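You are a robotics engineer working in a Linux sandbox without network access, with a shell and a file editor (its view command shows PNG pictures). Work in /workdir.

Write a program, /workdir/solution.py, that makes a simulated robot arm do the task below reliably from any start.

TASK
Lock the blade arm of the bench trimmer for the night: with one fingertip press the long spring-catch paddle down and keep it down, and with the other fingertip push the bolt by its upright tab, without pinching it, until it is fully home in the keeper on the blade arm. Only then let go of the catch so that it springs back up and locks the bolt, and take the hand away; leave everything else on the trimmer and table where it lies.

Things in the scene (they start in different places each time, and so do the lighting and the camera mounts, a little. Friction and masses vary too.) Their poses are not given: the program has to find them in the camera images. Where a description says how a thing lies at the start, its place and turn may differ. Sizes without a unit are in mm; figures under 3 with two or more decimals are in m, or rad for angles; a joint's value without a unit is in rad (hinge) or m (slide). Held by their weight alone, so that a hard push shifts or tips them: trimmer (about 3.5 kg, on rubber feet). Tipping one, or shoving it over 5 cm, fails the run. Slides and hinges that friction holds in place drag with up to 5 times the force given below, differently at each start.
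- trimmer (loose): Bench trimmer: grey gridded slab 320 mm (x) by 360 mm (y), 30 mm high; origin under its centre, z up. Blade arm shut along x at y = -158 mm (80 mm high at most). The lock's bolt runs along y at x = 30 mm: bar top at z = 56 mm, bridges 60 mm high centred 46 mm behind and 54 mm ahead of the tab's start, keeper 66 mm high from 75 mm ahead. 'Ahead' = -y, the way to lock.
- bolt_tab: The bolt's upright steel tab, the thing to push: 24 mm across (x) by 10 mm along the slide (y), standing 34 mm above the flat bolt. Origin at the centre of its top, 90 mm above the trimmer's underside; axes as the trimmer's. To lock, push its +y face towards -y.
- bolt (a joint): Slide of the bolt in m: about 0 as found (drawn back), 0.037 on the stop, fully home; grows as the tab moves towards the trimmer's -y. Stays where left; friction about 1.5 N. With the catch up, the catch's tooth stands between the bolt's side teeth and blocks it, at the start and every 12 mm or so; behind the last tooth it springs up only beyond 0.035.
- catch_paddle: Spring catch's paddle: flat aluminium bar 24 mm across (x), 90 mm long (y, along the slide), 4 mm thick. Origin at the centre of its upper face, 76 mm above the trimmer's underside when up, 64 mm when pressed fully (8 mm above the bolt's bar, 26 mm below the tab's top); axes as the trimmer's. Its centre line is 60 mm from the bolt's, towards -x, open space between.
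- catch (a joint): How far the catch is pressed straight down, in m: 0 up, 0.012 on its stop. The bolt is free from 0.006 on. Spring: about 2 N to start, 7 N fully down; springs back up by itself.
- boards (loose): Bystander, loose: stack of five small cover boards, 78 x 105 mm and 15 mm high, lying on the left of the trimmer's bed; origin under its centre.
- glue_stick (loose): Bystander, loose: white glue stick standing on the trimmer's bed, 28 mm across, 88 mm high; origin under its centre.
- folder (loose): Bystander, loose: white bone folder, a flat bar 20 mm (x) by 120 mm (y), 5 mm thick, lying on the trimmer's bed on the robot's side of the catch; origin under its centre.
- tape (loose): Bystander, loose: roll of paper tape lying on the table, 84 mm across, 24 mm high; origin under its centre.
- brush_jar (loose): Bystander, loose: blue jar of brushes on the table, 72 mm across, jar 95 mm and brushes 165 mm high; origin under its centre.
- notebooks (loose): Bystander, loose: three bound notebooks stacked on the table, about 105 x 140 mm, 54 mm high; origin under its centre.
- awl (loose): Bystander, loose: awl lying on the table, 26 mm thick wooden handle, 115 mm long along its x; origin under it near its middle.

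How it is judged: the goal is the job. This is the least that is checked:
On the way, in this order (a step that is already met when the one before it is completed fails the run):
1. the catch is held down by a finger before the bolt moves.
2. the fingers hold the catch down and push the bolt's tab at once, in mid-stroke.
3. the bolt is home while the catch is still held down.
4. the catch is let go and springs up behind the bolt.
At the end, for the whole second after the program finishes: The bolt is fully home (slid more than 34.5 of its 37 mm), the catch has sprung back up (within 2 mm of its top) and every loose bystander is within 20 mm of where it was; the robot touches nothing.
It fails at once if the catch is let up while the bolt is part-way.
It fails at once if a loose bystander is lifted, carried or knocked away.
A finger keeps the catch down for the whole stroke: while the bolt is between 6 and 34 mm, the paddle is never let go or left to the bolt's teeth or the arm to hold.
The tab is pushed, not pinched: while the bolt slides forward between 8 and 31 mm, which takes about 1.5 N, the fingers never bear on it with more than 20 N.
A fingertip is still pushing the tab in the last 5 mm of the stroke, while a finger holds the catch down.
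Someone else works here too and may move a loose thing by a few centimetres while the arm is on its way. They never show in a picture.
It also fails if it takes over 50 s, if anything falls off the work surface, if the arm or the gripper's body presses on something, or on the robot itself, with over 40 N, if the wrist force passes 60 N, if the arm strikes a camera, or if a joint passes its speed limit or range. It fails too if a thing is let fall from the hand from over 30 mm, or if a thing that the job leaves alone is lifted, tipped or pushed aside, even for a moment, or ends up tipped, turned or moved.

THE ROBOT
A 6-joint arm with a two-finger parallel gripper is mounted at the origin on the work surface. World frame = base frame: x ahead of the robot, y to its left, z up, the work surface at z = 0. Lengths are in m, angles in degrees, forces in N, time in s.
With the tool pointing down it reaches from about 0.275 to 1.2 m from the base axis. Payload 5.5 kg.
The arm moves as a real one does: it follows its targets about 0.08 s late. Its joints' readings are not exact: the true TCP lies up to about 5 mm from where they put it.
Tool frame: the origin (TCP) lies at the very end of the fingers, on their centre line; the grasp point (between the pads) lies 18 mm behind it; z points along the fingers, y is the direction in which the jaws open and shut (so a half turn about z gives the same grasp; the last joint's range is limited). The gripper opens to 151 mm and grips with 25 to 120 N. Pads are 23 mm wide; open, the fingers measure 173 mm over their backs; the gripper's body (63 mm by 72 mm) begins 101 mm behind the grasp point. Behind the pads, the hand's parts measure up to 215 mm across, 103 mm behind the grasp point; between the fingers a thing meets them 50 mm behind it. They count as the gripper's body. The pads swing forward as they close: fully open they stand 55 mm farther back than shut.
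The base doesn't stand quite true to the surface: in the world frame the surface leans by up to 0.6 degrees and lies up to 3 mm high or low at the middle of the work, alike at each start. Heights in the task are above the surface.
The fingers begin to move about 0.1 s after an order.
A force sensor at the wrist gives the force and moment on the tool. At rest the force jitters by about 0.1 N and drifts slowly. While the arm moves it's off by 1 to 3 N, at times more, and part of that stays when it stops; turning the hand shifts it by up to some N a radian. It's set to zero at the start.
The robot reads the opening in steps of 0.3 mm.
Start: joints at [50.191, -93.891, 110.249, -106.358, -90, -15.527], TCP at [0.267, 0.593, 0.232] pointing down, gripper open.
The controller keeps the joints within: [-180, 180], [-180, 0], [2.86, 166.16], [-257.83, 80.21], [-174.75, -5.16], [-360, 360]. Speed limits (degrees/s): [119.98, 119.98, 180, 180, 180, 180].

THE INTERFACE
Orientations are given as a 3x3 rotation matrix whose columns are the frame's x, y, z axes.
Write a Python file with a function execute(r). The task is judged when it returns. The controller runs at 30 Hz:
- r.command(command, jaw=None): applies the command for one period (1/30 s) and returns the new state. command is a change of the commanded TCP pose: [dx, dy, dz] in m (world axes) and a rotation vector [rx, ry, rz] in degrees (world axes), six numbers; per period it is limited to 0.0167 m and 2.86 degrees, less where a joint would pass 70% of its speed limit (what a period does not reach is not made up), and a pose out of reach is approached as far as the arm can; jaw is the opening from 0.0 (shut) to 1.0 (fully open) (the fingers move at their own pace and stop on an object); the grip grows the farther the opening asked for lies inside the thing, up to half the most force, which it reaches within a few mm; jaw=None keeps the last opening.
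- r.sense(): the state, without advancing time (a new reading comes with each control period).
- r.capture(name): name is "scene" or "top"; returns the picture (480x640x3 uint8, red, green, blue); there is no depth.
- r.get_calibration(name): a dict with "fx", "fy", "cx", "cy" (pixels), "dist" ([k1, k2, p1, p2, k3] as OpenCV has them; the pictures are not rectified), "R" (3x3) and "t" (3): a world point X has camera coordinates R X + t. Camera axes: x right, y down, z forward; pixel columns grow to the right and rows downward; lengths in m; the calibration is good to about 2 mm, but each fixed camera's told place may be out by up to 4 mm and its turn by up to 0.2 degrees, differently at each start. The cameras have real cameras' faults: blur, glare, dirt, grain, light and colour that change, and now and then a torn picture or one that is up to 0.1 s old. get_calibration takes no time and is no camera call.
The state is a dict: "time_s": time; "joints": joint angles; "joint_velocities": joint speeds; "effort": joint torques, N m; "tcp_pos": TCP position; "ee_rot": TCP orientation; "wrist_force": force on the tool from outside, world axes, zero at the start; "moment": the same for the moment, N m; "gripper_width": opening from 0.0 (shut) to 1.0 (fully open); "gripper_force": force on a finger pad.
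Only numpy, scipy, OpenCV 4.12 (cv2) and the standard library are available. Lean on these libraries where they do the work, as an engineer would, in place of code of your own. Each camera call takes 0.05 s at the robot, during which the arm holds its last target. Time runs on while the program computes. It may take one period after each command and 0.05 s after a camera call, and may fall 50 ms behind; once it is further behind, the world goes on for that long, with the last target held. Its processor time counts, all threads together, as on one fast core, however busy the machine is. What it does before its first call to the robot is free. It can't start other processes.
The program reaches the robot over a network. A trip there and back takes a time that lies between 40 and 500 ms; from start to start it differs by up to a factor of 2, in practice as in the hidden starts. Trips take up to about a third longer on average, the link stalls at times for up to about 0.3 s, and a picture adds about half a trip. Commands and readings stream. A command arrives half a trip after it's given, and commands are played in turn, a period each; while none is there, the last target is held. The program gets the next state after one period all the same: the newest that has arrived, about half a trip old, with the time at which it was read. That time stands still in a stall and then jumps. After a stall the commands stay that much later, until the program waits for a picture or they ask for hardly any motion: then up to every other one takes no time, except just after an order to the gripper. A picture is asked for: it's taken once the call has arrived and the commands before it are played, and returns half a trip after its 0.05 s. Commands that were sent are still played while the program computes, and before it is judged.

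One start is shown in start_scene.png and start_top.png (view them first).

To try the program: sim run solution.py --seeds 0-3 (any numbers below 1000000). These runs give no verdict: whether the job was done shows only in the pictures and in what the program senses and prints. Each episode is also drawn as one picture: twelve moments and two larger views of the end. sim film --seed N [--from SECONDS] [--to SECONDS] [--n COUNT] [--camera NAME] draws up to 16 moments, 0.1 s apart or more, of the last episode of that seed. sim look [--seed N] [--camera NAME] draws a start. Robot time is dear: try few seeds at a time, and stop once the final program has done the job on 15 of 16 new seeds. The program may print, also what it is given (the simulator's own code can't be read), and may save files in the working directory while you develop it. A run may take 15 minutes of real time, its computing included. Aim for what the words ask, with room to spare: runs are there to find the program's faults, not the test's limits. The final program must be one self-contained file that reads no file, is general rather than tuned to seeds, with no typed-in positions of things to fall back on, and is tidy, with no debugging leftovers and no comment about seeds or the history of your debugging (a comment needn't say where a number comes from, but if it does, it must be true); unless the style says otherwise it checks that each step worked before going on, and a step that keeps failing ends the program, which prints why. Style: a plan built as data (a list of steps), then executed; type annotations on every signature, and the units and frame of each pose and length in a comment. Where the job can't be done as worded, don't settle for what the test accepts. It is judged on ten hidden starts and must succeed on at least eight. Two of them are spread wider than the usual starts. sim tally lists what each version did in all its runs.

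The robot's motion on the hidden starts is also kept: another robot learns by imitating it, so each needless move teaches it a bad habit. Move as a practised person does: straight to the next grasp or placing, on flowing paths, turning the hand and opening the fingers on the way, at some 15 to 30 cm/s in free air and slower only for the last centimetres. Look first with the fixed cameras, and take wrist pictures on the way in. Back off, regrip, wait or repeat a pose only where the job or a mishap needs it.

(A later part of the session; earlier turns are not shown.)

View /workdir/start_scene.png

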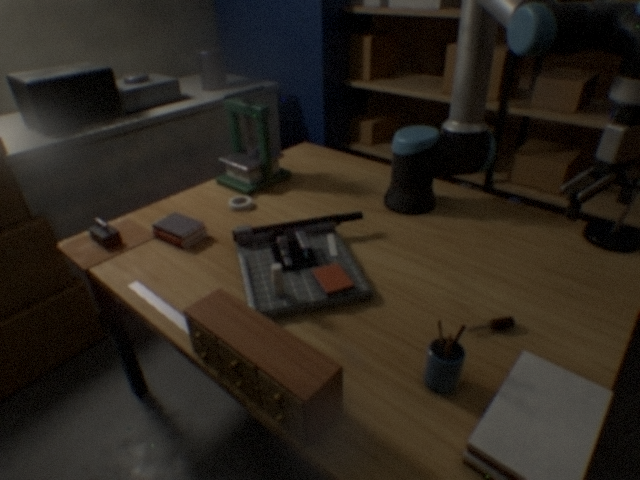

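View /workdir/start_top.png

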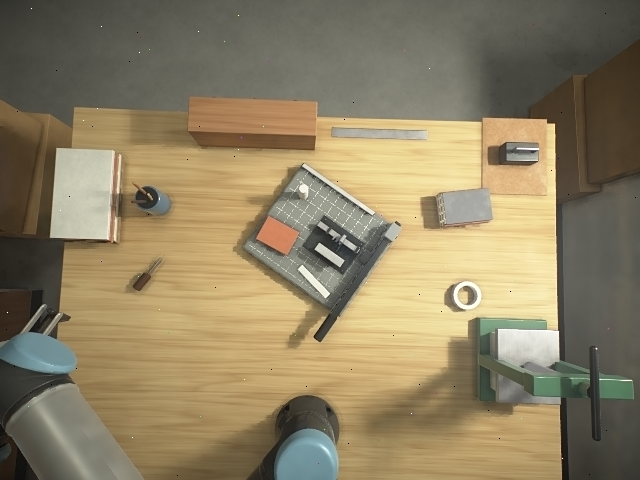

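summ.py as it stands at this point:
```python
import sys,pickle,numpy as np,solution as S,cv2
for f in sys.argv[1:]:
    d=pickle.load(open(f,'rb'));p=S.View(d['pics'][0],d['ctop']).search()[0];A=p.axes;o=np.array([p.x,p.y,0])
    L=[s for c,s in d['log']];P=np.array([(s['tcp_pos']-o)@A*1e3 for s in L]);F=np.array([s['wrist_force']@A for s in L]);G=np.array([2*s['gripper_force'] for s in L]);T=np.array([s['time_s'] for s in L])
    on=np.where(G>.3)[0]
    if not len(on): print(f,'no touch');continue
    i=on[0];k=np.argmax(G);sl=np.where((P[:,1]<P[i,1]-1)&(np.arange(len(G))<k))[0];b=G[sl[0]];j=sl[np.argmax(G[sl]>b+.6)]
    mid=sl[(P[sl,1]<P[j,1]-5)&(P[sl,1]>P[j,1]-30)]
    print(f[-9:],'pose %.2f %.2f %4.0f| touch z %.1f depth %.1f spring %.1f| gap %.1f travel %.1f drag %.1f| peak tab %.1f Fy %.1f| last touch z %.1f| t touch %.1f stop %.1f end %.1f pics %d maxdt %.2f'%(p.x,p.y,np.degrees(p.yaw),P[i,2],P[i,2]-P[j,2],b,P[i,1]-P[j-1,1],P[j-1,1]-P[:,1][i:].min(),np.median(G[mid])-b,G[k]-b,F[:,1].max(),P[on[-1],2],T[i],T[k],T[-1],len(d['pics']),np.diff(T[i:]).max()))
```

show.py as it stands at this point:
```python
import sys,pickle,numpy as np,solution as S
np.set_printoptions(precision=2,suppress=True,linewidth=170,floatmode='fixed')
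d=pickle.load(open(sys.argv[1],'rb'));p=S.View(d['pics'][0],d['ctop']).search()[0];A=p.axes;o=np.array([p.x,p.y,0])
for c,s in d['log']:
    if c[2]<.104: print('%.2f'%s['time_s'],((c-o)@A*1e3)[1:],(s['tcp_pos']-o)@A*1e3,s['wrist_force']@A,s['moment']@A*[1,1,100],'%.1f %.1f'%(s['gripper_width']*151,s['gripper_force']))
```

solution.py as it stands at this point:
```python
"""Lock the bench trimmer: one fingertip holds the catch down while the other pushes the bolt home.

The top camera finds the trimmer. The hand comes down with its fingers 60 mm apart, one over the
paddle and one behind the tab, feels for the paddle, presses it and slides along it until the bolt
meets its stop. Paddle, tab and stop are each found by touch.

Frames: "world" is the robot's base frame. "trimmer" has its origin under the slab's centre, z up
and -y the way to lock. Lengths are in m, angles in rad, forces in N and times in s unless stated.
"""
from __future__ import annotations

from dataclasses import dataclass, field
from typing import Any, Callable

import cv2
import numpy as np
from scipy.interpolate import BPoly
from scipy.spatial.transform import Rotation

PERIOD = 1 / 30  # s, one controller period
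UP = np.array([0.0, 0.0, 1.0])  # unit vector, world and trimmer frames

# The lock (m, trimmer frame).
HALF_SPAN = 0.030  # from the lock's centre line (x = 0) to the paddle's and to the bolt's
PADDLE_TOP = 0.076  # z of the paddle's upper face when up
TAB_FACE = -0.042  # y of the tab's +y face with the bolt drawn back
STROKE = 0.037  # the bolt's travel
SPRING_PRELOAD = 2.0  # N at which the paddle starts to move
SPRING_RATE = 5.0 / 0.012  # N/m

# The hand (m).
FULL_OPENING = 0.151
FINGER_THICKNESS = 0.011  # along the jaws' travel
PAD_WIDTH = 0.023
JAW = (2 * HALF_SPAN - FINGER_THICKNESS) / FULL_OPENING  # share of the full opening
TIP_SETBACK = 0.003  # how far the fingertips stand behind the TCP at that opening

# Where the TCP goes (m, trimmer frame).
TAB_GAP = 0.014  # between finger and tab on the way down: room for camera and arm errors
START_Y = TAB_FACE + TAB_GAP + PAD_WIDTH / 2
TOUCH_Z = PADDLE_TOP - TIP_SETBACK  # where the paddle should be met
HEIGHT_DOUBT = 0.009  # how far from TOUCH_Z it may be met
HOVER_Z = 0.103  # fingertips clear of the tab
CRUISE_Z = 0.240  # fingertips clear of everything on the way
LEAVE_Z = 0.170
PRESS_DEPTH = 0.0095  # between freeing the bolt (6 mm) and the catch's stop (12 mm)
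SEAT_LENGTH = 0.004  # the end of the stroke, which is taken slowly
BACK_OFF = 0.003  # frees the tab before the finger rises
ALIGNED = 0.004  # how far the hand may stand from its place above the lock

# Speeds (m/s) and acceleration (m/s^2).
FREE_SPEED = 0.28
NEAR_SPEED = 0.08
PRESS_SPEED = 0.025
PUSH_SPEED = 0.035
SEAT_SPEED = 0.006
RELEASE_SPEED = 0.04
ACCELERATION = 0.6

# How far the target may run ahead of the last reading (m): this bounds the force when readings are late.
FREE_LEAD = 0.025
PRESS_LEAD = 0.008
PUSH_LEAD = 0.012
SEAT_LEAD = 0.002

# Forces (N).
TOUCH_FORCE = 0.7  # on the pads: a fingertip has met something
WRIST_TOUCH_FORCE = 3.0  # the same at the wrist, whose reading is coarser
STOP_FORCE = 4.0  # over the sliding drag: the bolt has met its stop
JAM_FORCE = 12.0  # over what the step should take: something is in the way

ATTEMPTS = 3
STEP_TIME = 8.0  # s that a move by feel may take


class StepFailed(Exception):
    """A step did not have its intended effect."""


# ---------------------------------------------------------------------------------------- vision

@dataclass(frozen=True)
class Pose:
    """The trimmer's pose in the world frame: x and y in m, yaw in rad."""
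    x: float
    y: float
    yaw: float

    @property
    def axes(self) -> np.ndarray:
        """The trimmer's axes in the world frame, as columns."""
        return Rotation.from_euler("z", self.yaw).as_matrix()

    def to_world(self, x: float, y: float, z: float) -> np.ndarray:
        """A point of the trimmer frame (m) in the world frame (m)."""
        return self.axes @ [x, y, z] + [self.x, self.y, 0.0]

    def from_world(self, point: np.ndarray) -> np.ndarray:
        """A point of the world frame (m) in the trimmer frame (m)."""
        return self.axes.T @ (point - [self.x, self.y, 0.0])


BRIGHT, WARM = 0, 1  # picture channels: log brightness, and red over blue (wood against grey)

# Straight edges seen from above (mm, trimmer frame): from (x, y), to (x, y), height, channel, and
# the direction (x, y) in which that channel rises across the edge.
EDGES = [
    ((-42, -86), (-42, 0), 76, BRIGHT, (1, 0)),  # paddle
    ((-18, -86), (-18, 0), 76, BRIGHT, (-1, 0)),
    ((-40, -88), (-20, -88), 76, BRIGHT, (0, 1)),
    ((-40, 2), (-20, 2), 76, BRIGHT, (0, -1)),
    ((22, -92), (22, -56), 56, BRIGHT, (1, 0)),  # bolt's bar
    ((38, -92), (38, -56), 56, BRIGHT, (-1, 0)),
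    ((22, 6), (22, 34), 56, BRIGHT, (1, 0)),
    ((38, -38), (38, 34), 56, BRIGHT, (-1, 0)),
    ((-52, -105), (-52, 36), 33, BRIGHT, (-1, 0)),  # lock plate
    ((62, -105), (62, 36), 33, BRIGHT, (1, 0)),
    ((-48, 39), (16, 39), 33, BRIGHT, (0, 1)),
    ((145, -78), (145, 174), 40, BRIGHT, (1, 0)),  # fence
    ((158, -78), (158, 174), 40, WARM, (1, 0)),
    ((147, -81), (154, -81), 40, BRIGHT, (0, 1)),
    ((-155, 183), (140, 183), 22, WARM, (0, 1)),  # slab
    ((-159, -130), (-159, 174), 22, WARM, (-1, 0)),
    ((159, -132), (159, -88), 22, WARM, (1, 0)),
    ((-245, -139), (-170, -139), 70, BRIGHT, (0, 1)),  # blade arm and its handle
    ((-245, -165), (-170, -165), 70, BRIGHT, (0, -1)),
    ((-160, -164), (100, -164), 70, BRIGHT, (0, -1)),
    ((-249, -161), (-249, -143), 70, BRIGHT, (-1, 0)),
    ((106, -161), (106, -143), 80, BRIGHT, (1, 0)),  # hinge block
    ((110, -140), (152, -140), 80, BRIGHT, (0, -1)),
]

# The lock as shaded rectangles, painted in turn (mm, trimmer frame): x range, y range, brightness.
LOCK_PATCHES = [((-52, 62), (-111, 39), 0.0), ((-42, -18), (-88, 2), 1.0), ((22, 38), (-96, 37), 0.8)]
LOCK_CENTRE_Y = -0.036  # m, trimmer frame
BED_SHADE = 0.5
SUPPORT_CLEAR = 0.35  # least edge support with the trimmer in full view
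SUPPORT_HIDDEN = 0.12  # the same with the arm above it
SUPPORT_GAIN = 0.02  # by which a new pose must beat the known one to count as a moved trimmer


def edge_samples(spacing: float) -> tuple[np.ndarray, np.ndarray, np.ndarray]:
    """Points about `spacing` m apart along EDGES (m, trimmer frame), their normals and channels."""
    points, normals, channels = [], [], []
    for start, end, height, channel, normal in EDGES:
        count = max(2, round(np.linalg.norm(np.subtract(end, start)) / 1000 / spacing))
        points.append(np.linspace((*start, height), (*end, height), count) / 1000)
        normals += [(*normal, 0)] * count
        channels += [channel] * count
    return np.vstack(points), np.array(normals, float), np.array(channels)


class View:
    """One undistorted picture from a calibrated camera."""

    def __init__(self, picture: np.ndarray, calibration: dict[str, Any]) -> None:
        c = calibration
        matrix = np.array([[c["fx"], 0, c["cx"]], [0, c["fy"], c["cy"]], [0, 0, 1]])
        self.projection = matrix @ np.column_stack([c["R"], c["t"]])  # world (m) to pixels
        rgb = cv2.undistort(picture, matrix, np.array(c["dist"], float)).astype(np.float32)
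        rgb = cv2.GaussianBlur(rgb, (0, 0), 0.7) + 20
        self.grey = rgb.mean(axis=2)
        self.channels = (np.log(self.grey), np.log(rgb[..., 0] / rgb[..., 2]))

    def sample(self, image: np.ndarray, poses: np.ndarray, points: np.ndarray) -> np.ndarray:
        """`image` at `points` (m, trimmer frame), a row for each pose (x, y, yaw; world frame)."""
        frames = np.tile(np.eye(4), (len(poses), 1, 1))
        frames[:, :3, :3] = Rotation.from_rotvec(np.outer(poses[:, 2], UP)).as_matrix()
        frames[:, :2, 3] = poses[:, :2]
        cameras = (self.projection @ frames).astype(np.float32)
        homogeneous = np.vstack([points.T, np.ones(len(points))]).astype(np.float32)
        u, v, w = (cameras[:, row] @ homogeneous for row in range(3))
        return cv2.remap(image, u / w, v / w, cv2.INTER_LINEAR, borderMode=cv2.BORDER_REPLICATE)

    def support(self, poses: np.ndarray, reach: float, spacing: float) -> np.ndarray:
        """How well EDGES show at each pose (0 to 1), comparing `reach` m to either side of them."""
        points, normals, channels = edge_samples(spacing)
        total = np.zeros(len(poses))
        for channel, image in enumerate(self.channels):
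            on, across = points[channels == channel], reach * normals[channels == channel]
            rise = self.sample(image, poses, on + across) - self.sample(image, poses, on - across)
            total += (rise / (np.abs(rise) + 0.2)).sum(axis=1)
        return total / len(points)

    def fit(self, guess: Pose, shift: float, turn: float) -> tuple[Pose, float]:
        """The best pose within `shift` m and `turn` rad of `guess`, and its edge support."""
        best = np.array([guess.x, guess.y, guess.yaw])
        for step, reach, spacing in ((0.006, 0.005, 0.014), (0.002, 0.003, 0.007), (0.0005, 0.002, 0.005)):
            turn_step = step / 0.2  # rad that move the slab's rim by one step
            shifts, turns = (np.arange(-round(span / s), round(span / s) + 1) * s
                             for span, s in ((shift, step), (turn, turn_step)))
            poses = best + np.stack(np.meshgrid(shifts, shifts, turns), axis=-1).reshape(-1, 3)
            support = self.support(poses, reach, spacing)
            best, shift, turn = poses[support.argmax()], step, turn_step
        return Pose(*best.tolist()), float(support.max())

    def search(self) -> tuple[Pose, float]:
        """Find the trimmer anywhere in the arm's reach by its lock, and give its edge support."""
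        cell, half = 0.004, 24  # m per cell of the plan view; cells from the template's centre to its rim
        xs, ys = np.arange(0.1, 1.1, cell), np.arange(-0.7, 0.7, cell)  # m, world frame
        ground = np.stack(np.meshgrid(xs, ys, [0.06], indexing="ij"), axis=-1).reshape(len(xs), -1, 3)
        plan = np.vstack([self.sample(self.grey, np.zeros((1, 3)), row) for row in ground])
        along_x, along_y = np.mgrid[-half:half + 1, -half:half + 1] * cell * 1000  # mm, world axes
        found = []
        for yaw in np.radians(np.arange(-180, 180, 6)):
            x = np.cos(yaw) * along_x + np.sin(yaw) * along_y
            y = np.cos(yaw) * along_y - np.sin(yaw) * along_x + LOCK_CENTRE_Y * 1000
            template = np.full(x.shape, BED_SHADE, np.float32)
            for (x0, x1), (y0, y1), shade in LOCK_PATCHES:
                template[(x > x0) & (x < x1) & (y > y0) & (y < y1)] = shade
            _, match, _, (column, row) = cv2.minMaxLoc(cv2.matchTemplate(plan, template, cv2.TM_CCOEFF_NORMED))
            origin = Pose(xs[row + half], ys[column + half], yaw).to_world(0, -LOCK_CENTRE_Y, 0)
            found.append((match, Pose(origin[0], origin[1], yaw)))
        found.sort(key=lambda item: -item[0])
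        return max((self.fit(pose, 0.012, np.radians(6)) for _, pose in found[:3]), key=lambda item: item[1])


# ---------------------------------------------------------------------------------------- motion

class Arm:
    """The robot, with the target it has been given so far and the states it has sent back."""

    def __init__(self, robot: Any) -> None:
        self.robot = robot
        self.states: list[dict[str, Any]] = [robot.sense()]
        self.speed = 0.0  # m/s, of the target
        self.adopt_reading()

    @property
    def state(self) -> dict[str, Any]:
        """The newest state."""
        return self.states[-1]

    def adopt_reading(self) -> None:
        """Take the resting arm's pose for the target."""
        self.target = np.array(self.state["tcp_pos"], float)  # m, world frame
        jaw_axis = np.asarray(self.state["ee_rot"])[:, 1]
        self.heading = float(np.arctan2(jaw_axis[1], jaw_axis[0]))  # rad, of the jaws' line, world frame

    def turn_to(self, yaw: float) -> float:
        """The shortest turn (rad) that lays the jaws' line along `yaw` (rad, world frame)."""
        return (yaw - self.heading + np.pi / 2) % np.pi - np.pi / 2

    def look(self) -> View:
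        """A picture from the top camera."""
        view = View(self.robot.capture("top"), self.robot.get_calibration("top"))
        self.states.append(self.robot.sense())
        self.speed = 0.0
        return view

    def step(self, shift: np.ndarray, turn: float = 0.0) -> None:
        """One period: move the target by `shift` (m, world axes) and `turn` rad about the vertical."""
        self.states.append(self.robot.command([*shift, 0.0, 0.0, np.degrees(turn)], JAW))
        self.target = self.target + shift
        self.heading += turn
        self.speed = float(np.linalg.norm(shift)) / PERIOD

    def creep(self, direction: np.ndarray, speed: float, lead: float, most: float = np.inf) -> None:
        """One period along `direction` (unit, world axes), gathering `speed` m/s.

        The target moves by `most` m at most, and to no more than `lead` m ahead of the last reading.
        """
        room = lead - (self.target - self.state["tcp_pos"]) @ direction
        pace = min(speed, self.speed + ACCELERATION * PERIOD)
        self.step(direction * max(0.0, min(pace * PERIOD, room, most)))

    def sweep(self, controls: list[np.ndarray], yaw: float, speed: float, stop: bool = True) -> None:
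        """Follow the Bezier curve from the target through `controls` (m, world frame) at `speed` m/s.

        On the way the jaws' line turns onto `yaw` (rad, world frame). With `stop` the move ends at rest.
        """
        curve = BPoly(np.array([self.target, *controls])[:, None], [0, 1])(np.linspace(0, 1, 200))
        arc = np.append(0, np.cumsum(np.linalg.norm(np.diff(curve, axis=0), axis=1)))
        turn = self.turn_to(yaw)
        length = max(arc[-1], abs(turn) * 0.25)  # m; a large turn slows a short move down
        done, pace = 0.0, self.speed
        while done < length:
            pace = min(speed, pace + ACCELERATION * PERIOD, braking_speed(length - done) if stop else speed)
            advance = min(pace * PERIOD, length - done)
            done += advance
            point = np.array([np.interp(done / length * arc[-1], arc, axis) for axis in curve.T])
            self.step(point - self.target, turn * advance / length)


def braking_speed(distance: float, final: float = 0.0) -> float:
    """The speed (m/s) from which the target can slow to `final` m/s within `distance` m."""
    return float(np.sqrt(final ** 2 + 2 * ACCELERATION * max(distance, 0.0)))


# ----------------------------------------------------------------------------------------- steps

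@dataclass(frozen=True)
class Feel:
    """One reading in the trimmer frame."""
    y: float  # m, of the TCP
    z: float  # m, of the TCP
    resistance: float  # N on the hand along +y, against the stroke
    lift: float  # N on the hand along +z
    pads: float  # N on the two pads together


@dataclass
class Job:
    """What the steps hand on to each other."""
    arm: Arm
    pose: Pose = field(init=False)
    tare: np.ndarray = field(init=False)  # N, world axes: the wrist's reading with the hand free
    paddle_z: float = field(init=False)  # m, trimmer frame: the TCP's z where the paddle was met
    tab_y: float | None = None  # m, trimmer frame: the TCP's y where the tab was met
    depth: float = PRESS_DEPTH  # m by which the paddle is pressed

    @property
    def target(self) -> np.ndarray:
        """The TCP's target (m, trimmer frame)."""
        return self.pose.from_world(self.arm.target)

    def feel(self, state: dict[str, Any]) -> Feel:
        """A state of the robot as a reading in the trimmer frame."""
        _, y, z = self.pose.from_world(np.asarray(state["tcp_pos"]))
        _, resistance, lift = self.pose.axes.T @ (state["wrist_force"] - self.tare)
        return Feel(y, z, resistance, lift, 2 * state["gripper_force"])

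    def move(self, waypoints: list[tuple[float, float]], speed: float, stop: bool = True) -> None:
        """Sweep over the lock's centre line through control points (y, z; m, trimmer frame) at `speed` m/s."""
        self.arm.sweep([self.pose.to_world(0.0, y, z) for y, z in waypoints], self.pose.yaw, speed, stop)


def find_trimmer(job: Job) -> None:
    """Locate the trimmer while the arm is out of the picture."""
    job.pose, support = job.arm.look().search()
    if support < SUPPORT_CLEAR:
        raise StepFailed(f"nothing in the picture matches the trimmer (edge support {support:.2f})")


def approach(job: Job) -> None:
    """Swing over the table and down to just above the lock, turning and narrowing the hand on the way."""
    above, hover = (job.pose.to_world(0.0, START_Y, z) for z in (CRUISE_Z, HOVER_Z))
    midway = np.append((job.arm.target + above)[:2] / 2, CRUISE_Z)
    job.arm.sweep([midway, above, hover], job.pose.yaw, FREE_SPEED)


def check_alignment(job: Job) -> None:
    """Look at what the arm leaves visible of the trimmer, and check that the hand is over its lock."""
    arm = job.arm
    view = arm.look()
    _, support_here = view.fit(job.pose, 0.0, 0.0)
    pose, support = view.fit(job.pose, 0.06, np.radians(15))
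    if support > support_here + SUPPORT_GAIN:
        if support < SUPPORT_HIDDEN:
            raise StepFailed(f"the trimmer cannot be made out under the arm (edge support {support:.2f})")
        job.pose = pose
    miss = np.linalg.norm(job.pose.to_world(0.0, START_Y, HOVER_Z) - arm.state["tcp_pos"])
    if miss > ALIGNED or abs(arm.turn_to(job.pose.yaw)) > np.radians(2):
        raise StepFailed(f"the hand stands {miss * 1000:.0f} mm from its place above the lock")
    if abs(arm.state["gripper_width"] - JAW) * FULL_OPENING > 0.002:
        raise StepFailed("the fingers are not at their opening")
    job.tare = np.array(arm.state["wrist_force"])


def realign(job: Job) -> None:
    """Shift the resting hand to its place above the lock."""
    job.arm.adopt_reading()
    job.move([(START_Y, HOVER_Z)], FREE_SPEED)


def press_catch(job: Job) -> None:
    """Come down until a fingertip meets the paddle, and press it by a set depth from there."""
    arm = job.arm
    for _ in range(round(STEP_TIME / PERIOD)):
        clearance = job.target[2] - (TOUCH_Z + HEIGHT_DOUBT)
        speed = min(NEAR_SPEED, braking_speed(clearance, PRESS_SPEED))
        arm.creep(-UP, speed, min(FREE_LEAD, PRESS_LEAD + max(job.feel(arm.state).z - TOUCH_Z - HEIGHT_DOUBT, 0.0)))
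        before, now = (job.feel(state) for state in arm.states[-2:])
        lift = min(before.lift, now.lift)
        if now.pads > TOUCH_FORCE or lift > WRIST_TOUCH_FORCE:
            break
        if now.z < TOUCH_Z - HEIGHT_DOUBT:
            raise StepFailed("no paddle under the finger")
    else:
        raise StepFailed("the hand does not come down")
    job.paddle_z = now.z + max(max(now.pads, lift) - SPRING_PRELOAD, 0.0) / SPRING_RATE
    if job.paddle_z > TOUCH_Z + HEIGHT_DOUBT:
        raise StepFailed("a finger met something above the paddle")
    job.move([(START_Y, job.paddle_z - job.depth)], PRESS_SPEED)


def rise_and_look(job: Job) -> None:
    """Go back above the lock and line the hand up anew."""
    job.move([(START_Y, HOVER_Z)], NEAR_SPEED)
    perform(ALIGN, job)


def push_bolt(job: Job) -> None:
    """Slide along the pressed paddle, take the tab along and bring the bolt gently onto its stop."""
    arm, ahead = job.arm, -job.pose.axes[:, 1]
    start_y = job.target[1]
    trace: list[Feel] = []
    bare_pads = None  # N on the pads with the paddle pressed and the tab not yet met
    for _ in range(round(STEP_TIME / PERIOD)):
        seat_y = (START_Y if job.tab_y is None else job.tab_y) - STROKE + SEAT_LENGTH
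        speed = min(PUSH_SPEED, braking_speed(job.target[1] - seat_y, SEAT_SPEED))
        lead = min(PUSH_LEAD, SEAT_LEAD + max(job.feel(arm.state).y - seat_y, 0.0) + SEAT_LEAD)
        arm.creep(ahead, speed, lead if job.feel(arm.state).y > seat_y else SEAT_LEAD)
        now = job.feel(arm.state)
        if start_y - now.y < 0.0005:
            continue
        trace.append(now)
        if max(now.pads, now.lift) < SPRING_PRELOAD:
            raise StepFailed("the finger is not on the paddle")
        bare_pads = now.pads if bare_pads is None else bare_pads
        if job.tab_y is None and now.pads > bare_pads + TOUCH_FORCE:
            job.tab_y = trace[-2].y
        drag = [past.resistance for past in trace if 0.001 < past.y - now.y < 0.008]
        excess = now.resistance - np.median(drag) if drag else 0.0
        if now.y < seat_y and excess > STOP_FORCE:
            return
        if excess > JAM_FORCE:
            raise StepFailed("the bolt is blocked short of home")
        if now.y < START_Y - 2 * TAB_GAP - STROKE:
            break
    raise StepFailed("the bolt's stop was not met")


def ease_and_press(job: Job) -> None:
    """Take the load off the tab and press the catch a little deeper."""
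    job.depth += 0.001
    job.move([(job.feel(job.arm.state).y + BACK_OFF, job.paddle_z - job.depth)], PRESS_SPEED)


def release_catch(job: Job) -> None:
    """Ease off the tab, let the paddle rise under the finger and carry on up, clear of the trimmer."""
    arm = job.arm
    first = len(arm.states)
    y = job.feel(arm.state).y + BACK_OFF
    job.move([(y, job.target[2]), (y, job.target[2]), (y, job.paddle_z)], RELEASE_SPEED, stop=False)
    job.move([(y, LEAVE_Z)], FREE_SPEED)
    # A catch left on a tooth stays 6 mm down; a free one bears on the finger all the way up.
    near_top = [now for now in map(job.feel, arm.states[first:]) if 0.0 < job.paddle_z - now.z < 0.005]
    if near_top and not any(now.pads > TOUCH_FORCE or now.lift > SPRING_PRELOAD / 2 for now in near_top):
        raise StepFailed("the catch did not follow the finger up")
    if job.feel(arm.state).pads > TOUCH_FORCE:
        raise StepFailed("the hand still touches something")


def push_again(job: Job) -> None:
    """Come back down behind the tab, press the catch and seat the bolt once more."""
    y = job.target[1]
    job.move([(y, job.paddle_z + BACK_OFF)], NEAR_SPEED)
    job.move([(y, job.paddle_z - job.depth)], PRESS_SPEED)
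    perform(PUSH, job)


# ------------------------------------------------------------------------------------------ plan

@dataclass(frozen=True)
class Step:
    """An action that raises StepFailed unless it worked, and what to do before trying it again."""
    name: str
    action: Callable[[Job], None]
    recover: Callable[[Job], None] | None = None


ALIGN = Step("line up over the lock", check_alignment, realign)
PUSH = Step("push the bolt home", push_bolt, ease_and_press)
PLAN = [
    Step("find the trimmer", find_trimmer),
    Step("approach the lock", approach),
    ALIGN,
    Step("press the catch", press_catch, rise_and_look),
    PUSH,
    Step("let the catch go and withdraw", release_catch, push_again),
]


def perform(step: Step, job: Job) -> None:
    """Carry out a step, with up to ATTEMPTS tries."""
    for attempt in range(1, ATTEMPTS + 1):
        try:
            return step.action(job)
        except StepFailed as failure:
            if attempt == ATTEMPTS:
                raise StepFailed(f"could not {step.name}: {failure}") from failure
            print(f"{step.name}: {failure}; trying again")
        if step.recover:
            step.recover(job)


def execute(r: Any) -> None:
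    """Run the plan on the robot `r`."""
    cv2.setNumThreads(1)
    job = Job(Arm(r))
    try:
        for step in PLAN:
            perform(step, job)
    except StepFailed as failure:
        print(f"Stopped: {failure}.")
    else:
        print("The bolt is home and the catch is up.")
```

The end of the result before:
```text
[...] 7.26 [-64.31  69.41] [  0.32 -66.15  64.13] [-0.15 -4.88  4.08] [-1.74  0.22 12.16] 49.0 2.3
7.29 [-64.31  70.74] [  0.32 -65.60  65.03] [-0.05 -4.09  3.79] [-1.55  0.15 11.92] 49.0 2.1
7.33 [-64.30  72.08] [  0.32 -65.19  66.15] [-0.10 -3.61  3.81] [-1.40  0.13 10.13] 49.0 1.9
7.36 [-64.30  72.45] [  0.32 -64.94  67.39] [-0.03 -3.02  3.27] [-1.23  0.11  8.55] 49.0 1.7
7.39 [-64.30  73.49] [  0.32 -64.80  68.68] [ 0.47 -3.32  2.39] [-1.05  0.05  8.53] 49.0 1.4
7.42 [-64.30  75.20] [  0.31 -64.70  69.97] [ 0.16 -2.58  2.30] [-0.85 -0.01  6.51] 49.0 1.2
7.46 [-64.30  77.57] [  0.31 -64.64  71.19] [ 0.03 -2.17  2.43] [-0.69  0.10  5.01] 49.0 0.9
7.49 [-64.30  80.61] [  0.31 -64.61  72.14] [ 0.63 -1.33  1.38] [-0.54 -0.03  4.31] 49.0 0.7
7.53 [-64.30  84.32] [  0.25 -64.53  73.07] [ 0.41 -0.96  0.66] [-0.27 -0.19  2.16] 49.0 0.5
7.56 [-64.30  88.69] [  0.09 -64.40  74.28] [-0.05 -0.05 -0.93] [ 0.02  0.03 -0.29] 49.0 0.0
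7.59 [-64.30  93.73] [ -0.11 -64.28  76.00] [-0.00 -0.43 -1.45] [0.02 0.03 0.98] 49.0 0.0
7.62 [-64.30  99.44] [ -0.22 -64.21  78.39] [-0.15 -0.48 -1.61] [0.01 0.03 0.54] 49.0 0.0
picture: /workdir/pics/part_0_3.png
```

```bash
cd /workdir; python3 - <<'E'
s=open('solution.py').read()
def rep(a,b):
    global s
    assert s.count(a)==1,a
    s=s.replace(a,b)
rep('''    def creep(self, direction: np.ndarray, speed: float, lead: float, most: float = np.inf) -> None:
        """One period along `direction` (unit, world axes), gathering `speed` m/s.

        The target moves by `most` m at most, and to no more than `lead` m ahead of the last reading.
        """''','''    def creep(self, direction: np.ndarray, speed: float, lead: float) -> None:
        """One period along `direction` (unit, world axes) at `speed` m/s, at most `lead` m past the last reading."""''')
rep("min(pace * PERIOD, room, most)","min(pace * PERIOD, room)")
rep('''        clearance = job.target[2] - (TOUCH_Z + HEIGHT_DOUBT)
        speed = min(NEAR_SPEED, braking_speed(clearance, PRESS_SPEED))
        arm.creep(-UP, speed, min(FREE_LEAD, PRESS_LEAD + max(job.feel(arm.state).z - TOUCH_Z - HEIGHT_DOUBT, 0.0)))
''','''        speed = min(NEAR_SPEED, braking_speed(job.target[2] - highest_z, PRESS_SPEED))
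        arm.creep(-UP, speed, PRESS_LEAD + max(job.feel(arm.state).z - highest_z, 0.0))
''')
rep('''    arm = job.arm
    for _ in range(round(STEP_TIME / PERIOD)):
        speed = min(NEAR''','''    arm = job.arm
    highest_z = TOUCH_Z + HEIGHT_DOUBT  # m, trimmer frame: the paddle may be met from here on
    for _ in range(round(STEP_TIME / PERIOD)):
        speed = min(NEAR''')
rep("if job.paddle_z > TOUCH_Z + HEIGHT_DOUBT:","if job.paddle_z > highest_z:")
rep("FREE_LEAD = 0.025\n","")
rep('''        lead = min(PUSH_LEAD, SEAT_LEAD + max(job.feel(arm.state).y - seat_y, 0.0) + SEAT_LEAD)
        arm.creep(ahead, speed, lead if job.feel(arm.state).y > seat_y else SEAT_LEAD)
''','''        arm.creep(ahead, speed, min(PUSH_LEAD, SEAT_LEAD + max(job.feel(arm.state).y - seat_y, 0.0)))
''')
rep('''    arm, ahead = job.arm, -job.pose.axes[:, 1]
    start_y = job.target[1]
    trace: list[Feel] = []
    bare_pads = None  # N on the pads with the paddle pressed and the tab not yet met
''','''    arm, trace, ahead = job.arm, job.trace, -job.pose.axes[:, 1]
    start_y = job.target[1]  # m, trimmer frame, as are all y here
''')
rep('''        bare_pads = now.pads if bare_pads is None else bare_pads
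        if job.tab_y is None and now.pads > bare_pads + TOUCH_FORCE:''','''        if job.tab_y is None and now.pads > trace[0].pads + TOUCH_FORCE:''')
rep('''    depth: float = PRESS_DEPTH  # m by which the paddle is pressed
''','''    depth: float = PRESS_DEPTH  # m by which the paddle is pressed
    trace: list[Feel] = field(default_factory=list)  # readings taken while sliding along the paddle
''')
open('solution.py','w').write(s)
E
mk(){ cat solution.py wrap.py > t.py; cat >> t.py <<E

def _gc(s,n):
    c=dict(s.r.get_calibration(n)); c['t']=np.array(c['t'])-np.array(c['R'])@np.array([$1,0,0]); LOG['ctop']=c; return c
_R.get_calibration=_gc
_ff=PLAN[0].action
def _f2(job):
    _ff(job); job.pose=Pose(job.pose.x+$2,job.pose.y+$3,job.pose.yaw+$4)
PLAN[0]=Step('find',_f2)
E
}
mk .010 0 .03 0; sim run t.py --seeds 2; mk -.010 .025 -.03 .12;  sim run t.py --seeds 2; python3 summ.py $(ls data/r*|tail -2)
for f in $(ls data/r*|tail -2); do python3 show.py $f | tail -125| awk 'NR%5==0'; echo; done
```

```text
seed 2: ran (10.86 s, 0.32 s of it while the program computed)
  peaks (forces smoothed over 0.04 s; joint_speed as a share of its limit): {'wrist_N': 1.61, 'joint_speed': 0.25}
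  printed:
    line up over the lock: the hand stands 29 mm from its place above the lock; trying again
    press the catch: no paddle under the finger; trying again
    press the catch: no paddle under the finger; trying again
    Stopped: could not press the catch: no paddle under the finger.
    data/r1799221703230898237.pk
seed 2 drawn, picture: /workdir/pics/film_17_2.png
1 run
seed 2: ran (10.18 s, 0.25 s of it while the program computed)
  peaks (forces smoothed over 0.04 s; joint_speed as a share of its limit): {'wrist_N': 16.75, 'joint_speed': 0.26}
  printed:
    line up over the lock: the hand stands 43 mm from its place above the lock; trying again
    The bolt is home and the catch is up.
    data/r1799221715266862045.pk
seed 2 drawn, picture: /workdir/pics/film_18_2.png
1 run
data/r1799221703230898237.pk no touch
862045.pk pose 0.62 -0.00   -3| touch z 73.3 depth 9.2 spring 0.0| gap 0.5 travel 52.5 drag 0.0| peak tab 15.3 Fy 15.6| last touch z 73.0| t touch 5.3 stop 7.9 end 8.8 pics 3 maxdt 0.04
5.02 [-15.56  68.47] [ -0.21 -15.56  72.29] [-0.07  0.22 -0.27] [0.01 0.01 0.52] 49.0 0.0
5.18 [-15.56  64.31] [ -0.21 -15.56  68.12] [ 0.09 -0.21 -0.17] [0.02 0.02 0.41] 49.0 0.0
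5.34 [-15.56  60.14] [ -0.21 -15.56  64.17] [-0.15 -0.03  0.14] [0.02 0.02 0.17] 49.0 0.0
5.51 [-15.56  68.31] [ -0.27 -15.55  60.20] [-0.38 -0.16 -1.29] [ 0.01 -0.00 -0.01] 49.0 0.0
5.68 [-15.56  81.64] [ -0.39 -15.53  69.24] [ 0.46 -0.25 -0.23] [ 0.01  0.01 -0.16] 49.0 0.0
5.84 [-15.56  94.97] [ -0.20 -15.56  82.08] [-0.03 -0.02  0.31] [ 0.02  0.02 -0.04] 49.0 0.0
6.24 [-15.56 102.40] [ -0.05 -15.59 103.22] [ 0.04 -0.05  0.01] [ 0.01  0.03 -0.18] 49.0 0.0
6.42 [-15.56  91.06] [  0.03 -15.61 101.29] [ 0.11 -0.09  0.99] [ 0.02  0.02 -0.25] 49.0 0.0
6.58 [-15.56  80.97] [ -0.10 -15.58  90.05] [ 0.34 -0.17 -0.52] [ 0.01  0.02 -0.41] 49.0 0.0
6.74 [-15.56  76.81] [ -0.41 -15.52  80.55] [ 0.46  0.06 -0.34] [0.02 0.03 0.16] 49.0 0.0
6.91 [-15.56  72.64] [ -0.22 -15.56  76.43] [-0.05  0.10  0.31] [ 0.01  0.02 -0.25] 49.0 0.0
7.08 [-15.56  68.47] [ -0.21 -15.56  72.08] [-0.14  0.05  0.21] [ 0.01  0.02 -0.12] 49.0 0.0
7.24 [-15.56  64.31] [ -0.21 -15.56  68.12] [-0.10 -0.19  0.37] [ 0.01  0.01 -0.64] 49.0 0.0
7.41 [-15.56  60.14] [ -0.20 -15.56  64.16] [-0.13  0.06  0.21] [0.01 0.02 0.46] 49.0 0.0
7.58 [-15.56  68.31] [ -0.33 -15.54  60.14] [ 0.15 -0.02 -1.34] [0.01 0.01 0.84] 49.0 0.0
7.75 [-15.56  81.64] [ -0.39 -15.53  69.24] [ 0.07 -0.02 -0.57] [ 0.01  0.01 -0.37] 49.0 0.0
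7.91 [-15.56  94.97] [ -0.21 -15.56  82.07] [-0.35 -0.39  0.03] [ 0.02  0.03 -1.21] 49.0 0.0
8.30 [-15.56 102.40] [ -0.02 -15.60 103.23] [-0.09  0.17  0.11] [ 0.02  0.03 -0.51] 49.0 0.0
8.47 [-15.56  91.06] [  0.01 -15.61 101.62] [ 0.58 -0.32  1.16] [ 0.01  0.02 -0.26] 49.0 0.0
8.63 [-15.56  80.97] [ -0.09 -15.58  90.72] [ 0.23 -0.37 -0.04] [ 0.02  0.02 -0.81] 49.0 0.0
8.81 [-15.56  76.81] [ -0.41 -15.52  80.55] [ 0.36 -0.50 -0.07] [ 0.02  0.03 -0.33] 49.0 0.0
8.97 [-15.56  72.64] [ -0.22 -15.56  76.43] [ 0.33 -0.10  0.10] [0.01 0.03 0.77] 49.0 0.0
9.13 [-15.56  68.47] [ -0.21 -15.56  72.50] [ 0.07 -0.25 -0.22] [ 0.01  0.02 -0.41] 49.0 0.0
9.31 [-15.56  64.31] [ -0.21 -15.56  68.12] [ 0.22 -0.05  0.08] [ 0.01  0.02 -0.40] 49.0 0.0
9.47 [-15.56  60.14] [ -0.21 -15.56  63.96] [ 0.24 -0.06  0.14] [0.01 0.01 0.42] 49.0 0.0

4.10 [-18.36 103.07] [ 16.53 -32.33 102.98] [ 0.79 -0.95 -0.06] [-0.08 -0.07 -0.04] 49.0 0.0
4.49 [-14.12 101.08] [ -0.96 -14.07 103.11] [0.50 0.21 0.28] [0.01 0.03 0.12] 49.0 0.0
4.66 [-14.12  88.41] [ -0.65 -14.18 100.05] [ 0.27 -0.00  1.52] [ 0.02 -0.00  0.32] 49.0 0.0
4.83 [-14.12  80.15] [ -0.88 -14.13  87.40] [ 0.27  0.45 -0.42] [0.02 0.01 0.54] 49.0 0.0
5.00 [-14.12  75.99] [ -1.07 -14.10  79.63] [-0.08  0.02 -0.46] [ 0.02  0.02 -0.26] 49.0 0.0
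5.16 [-14.12  71.82] [ -0.93 -14.12  75.84] [-0.17 -0.16  0.16] [ 0.01  0.02 -0.20] 49.0 0.0
5.33 [-14.12  67.65] [ -0.89 -14.14  71.53] [-0.79  0.15  1.91] [ 0.06  0.37 -1.03] 49.0 1.0
5.50 [-14.12  63.92] [ -0.86 -14.15  67.44] [-1.90  0.15  3.68] [ 0.09  0.69 -1.44] 49.0 1.8
5.66 [-19.86  63.92] [ -0.89 -14.62  64.27] [-0.67  5.38  4.43] [  1.95   0.40 -12.09] 49.0 2.4
5.83 [-25.69  63.92] [ -0.75 -19.69  64.17] [-0.10  4.72  5.11] [  1.86   0.20 -12.48] 49.0 2.4
6.00 [-31.52  63.92] [ -0.79 -25.84  64.20] [-0.08  4.75  4.75] [  1.87   0.17 -12.48] 49.0 2.4
6.16 [-37.35  63.92] [ -0.86 -31.38  64.20] [-0.04  6.80  5.26] [ 2.87  0.18 -0.22] 49.0 4.2
6.33 [-43.19  63.92] [ -0.90 -37.02  64.21] [0.63 6.87 5.19] [ 2.69 -0.00 -4.79] 49.0 3.5
6.50 [-49.02  63.92] [ -0.93 -43.15  64.23] [0.59 6.66 5.02] [ 2.69 -0.14 -3.22] 49.0 3.5
6.67 [-54.85  63.92] [ -0.96 -48.99  64.25] [0.86 6.76 4.89] [ 2.69 -0.28 -3.07] 49.0 3.5
6.83 [-60.69  63.92] [ -0.98 -54.54  64.27] [1.91 7.00 5.38] [ 2.69 -0.42 -2.05] 49.0 3.5
7.00 [-64.03  63.92] [ -1.02 -60.68  64.30] [2.15 6.92 5.13] [ 2.68 -0.56 -2.22] 49.0 3.5
7.16 [-65.03  63.92] [ -1.04 -63.59  64.30] [1.73 6.61 5.20] [ 2.59 -0.56 -3.16] 49.0 3.4
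7.33 [-66.03  63.92] [ -1.06 -64.60  64.31] [1.61 6.72 5.20] [ 2.60 -0.56 -3.46] 49.0 3.4
7.50 [-67.03  63.92] [ -1.07 -65.64  64.31] [1.58 6.78 5.24] [ 2.60 -0.52 -3.08] 49.0 3.4
7.66 [-68.03  63.92] [ -1.08 -66.59  64.31] [1.84 6.82 5.30] [ 2.60 -0.54 -3.42] 49.0 3.4
7.83 [-66.43  63.99] [ -1.09 -67.10  64.27] [ 1.47 14.22  7.17] [ 5.39 -0.57 19.40] 49.0 6.9
7.99 [-64.05  69.47] [ -1.17 -66.20  64.69] [ 0.27 -4.62  4.15] [-1.82 -0.06 11.42] 49.0 2.3
8.16 [-64.03  78.00] [ -1.25 -64.44  70.03] [ 0.30 -2.33  2.63] [-0.92 -0.01  6.23] 49.0 1.2
8.32 [-64.03 101.11] [ -1.76 -63.99  78.86] [-0.03  0.08 -1.31] [ 0.02  0.04 -0.64] 49.0 0.0
```

```bash
cd /workdir; cat solution.py > t.py; cat >> t.py <<'E'

def execute(r):
    cv2.setNumThreads(1); job=Job(Arm(r)); job.depth=.003; arm=job.arm
    for st in PLAN[:4]: perform(st,job)
    X=job.pose.axes[:,0]; res=[]
    for sg in (1,-1):
        for i in range(60):
            arm.step(sg*X*.0005)
            if i>8 and arm.state['gripper_force']<.05: break
        res.append(job.pose.from_world(arm.state['tcp_pos'])[0]*1e3)
        print([(round(job.pose.from_world(s['tcp_pos'])[0]*1e3,1),round(s['gripper_force'],1),round(s['wrist_force'][2],1)) for s in arm.states[-14:]])
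        arm.sweep([arm.target+UP*.012],job.pose.yaw,.08)
        if sg>0:
            job.move([(START_Y,job.paddle_z+.009)],.1); job.move([(START_Y,job.paddle_z-.003)],.04)
    print('edges',res,'span',res[0]-res[1],'centre',np.mean(res))
E
sim run t.py --seeds 1-3 | sed 's/np.float64//g'
```

```text
seed 1: ran (9.92 s, 0.27 s of it while the program computed)
  peaks (forces smoothed over 0.04 s; joint_speed as a share of its limit): {'wrist_N': 3.43, 'joint_speed': 0.28}
  printed:
    [((6.0), 1.2, (2.4)), ((6.6), 1.2, (2.6)), ((7.0), 1.2, (2.7)), ((7.6), 1.2, (2.7)), ((8.0), 1.2, (2.3)), ((8.6), 1.2, (2.4)), ((9.1), 1.2, (2.6)), ((9.6), 1.2, (2.5)), ((10.0), 1.2, (2.6)), ((10.6), 1.2, (2.7)), ((11.0), 0.7, (2.0)), ((11.8), 0.6, (2.0)), ((12.2), 0.6, (1.8)), ((12.8), 0.0, (-0.0))]
    [((-16.2), 1.1, (2.8)), ((-16.7), 1.1, (2.3)), ((-17.3), 1.1, (2.4)), ((-17.7), 1.1, (2.4)), ((-18.3), 1.1, (2.5)), ((-18.7), 1.1, (2.8)), ((-19.2), 1.1, (2.4)), ((-19.8), 1.1, (2.4)), ((-20.3), 1.1, (2.6)), ((-20.9), 1.1, (2.4)), ((-21.4), 1.1, (2.4)), ((-21.9), 1.1, (2.2)), ((-22.2), 1.1, (2.3)), ((-23.0), 0.0, (-0.1))]
    edges [(12.80451038983017), (-22.958922115923492)] span 35.76343250575366 centre -5.077205863046661
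seed 2: ran (9.44 s, 0.15 s of it while the program computed)
  peaks (forces smoothed over 0.04 s; joint_speed as a share of its limit): {'wrist_N': 3.29, 'joint_speed': 0.26}
  printed:
    [((1.1), 1.3, (2.8)), ((1.6), 1.3, (2.8)), ((2.1), 1.2, (2.9)), ((2.6), 1.2, (2.6)), ((3.1), 1.3, (2.5)), ((3.7), 1.3, (2.4)), ((4.1), 1.3, (2.4)), ((4.7), 1.2, (2.5)), ((5.2), 1.2, (2.5)), ((5.6), 1.2, (2.4)), ((6.3), 0.8, (2.0)), ((6.9), 0.7, (1.8)), ((7.3), 0.6, (1.7)), ((7.8), 0.0, (-0.0))]
    [((-20.7), 1.2, (2.4)), ((-21.1), 1.2, (2.3)), ((-21.6), 1.2, (2.3)), ((-22.1), 1.2, (2.2)), ((-22.6), 1.2, (2.2)), ((-23.1), 1.2, (2.5)), ((-23.6), 1.2, (2.5)), ((-24.1), 1.1, (2.5)), ((-24.6), 1.1, (2.4)), ((-25.1), 1.1, (2.3)), ((-25.6), 1.1, (2.0)), ((-26.3), 1.1, (2.1)), ((-26.6), 1.1, (2.1)), ((-27.1), 1.1, (2.2))]
    edges [(7.787783694303351), (-27.13283204793914)] span 34.92061574224249 centre -9.672524176817895
seed 3: ran (9.25 s, 0.16 s of it while the program computed)
  peaks (forces smoothed over 0.04 s; joint_speed as a share of its limit): {'wrist_N': 3.02, 'joint_speed': 0.31}
  printed:
    [((6.7), 1.2, (2.4)), ((7.2), 1.2, (2.3)), ((7.8), 1.2, (2.2)), ((8.2), 1.2, (2.3)), ((8.7), 1.2, (1.9)), ((9.1), 1.2, (1.9)), ((9.6), 1.2, (2.1)), ((10.1), 1.2, (2.2)), ((10.6), 1.2, (2.1)), ((11.1), 1.1, (2.0)), ((11.8), 0.7, (1.5)), ((12.3), 0.7, (1.5)), ((12.8), 0.6, (1.2)), ((13.5), 0.0, (-0.5))]
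    [((-16.2), 1.1, (1.6)), ((-16.7), 1.1, (1.9)), ((-17.2), 1.1, (1.9)), ((-17.7), 1.1, (1.9)), ((-18.2), 1.1, (1.7)), ((-18.7), 1.1, (1.7)), ((-19.1), 1.1, (1.7)), ((-19.1), 1.1, (1.7)), ((-19.1), 1.1, (1.7)), ((-20.8), 1.1, (1.6)), ((-21.0), 1.1, (1.7)), ((-21.2), 1.1, (1.8)), ((-21.4), 1.0, (1.5)), ((-22.0), 0.0, (-0.7))]
    edges [(13.457546327177672), (-22.014170150244883)] span 35.471716477422554 centre -4.2783119115336055
seed 1 drawn, picture: /workdir/pics/film_21_1.png
seed 2 drawn, picture: /workdir/pics/film_21_2.png
seed 3 drawn, picture: /workdir/pics/film_21_3.png
3 run
```

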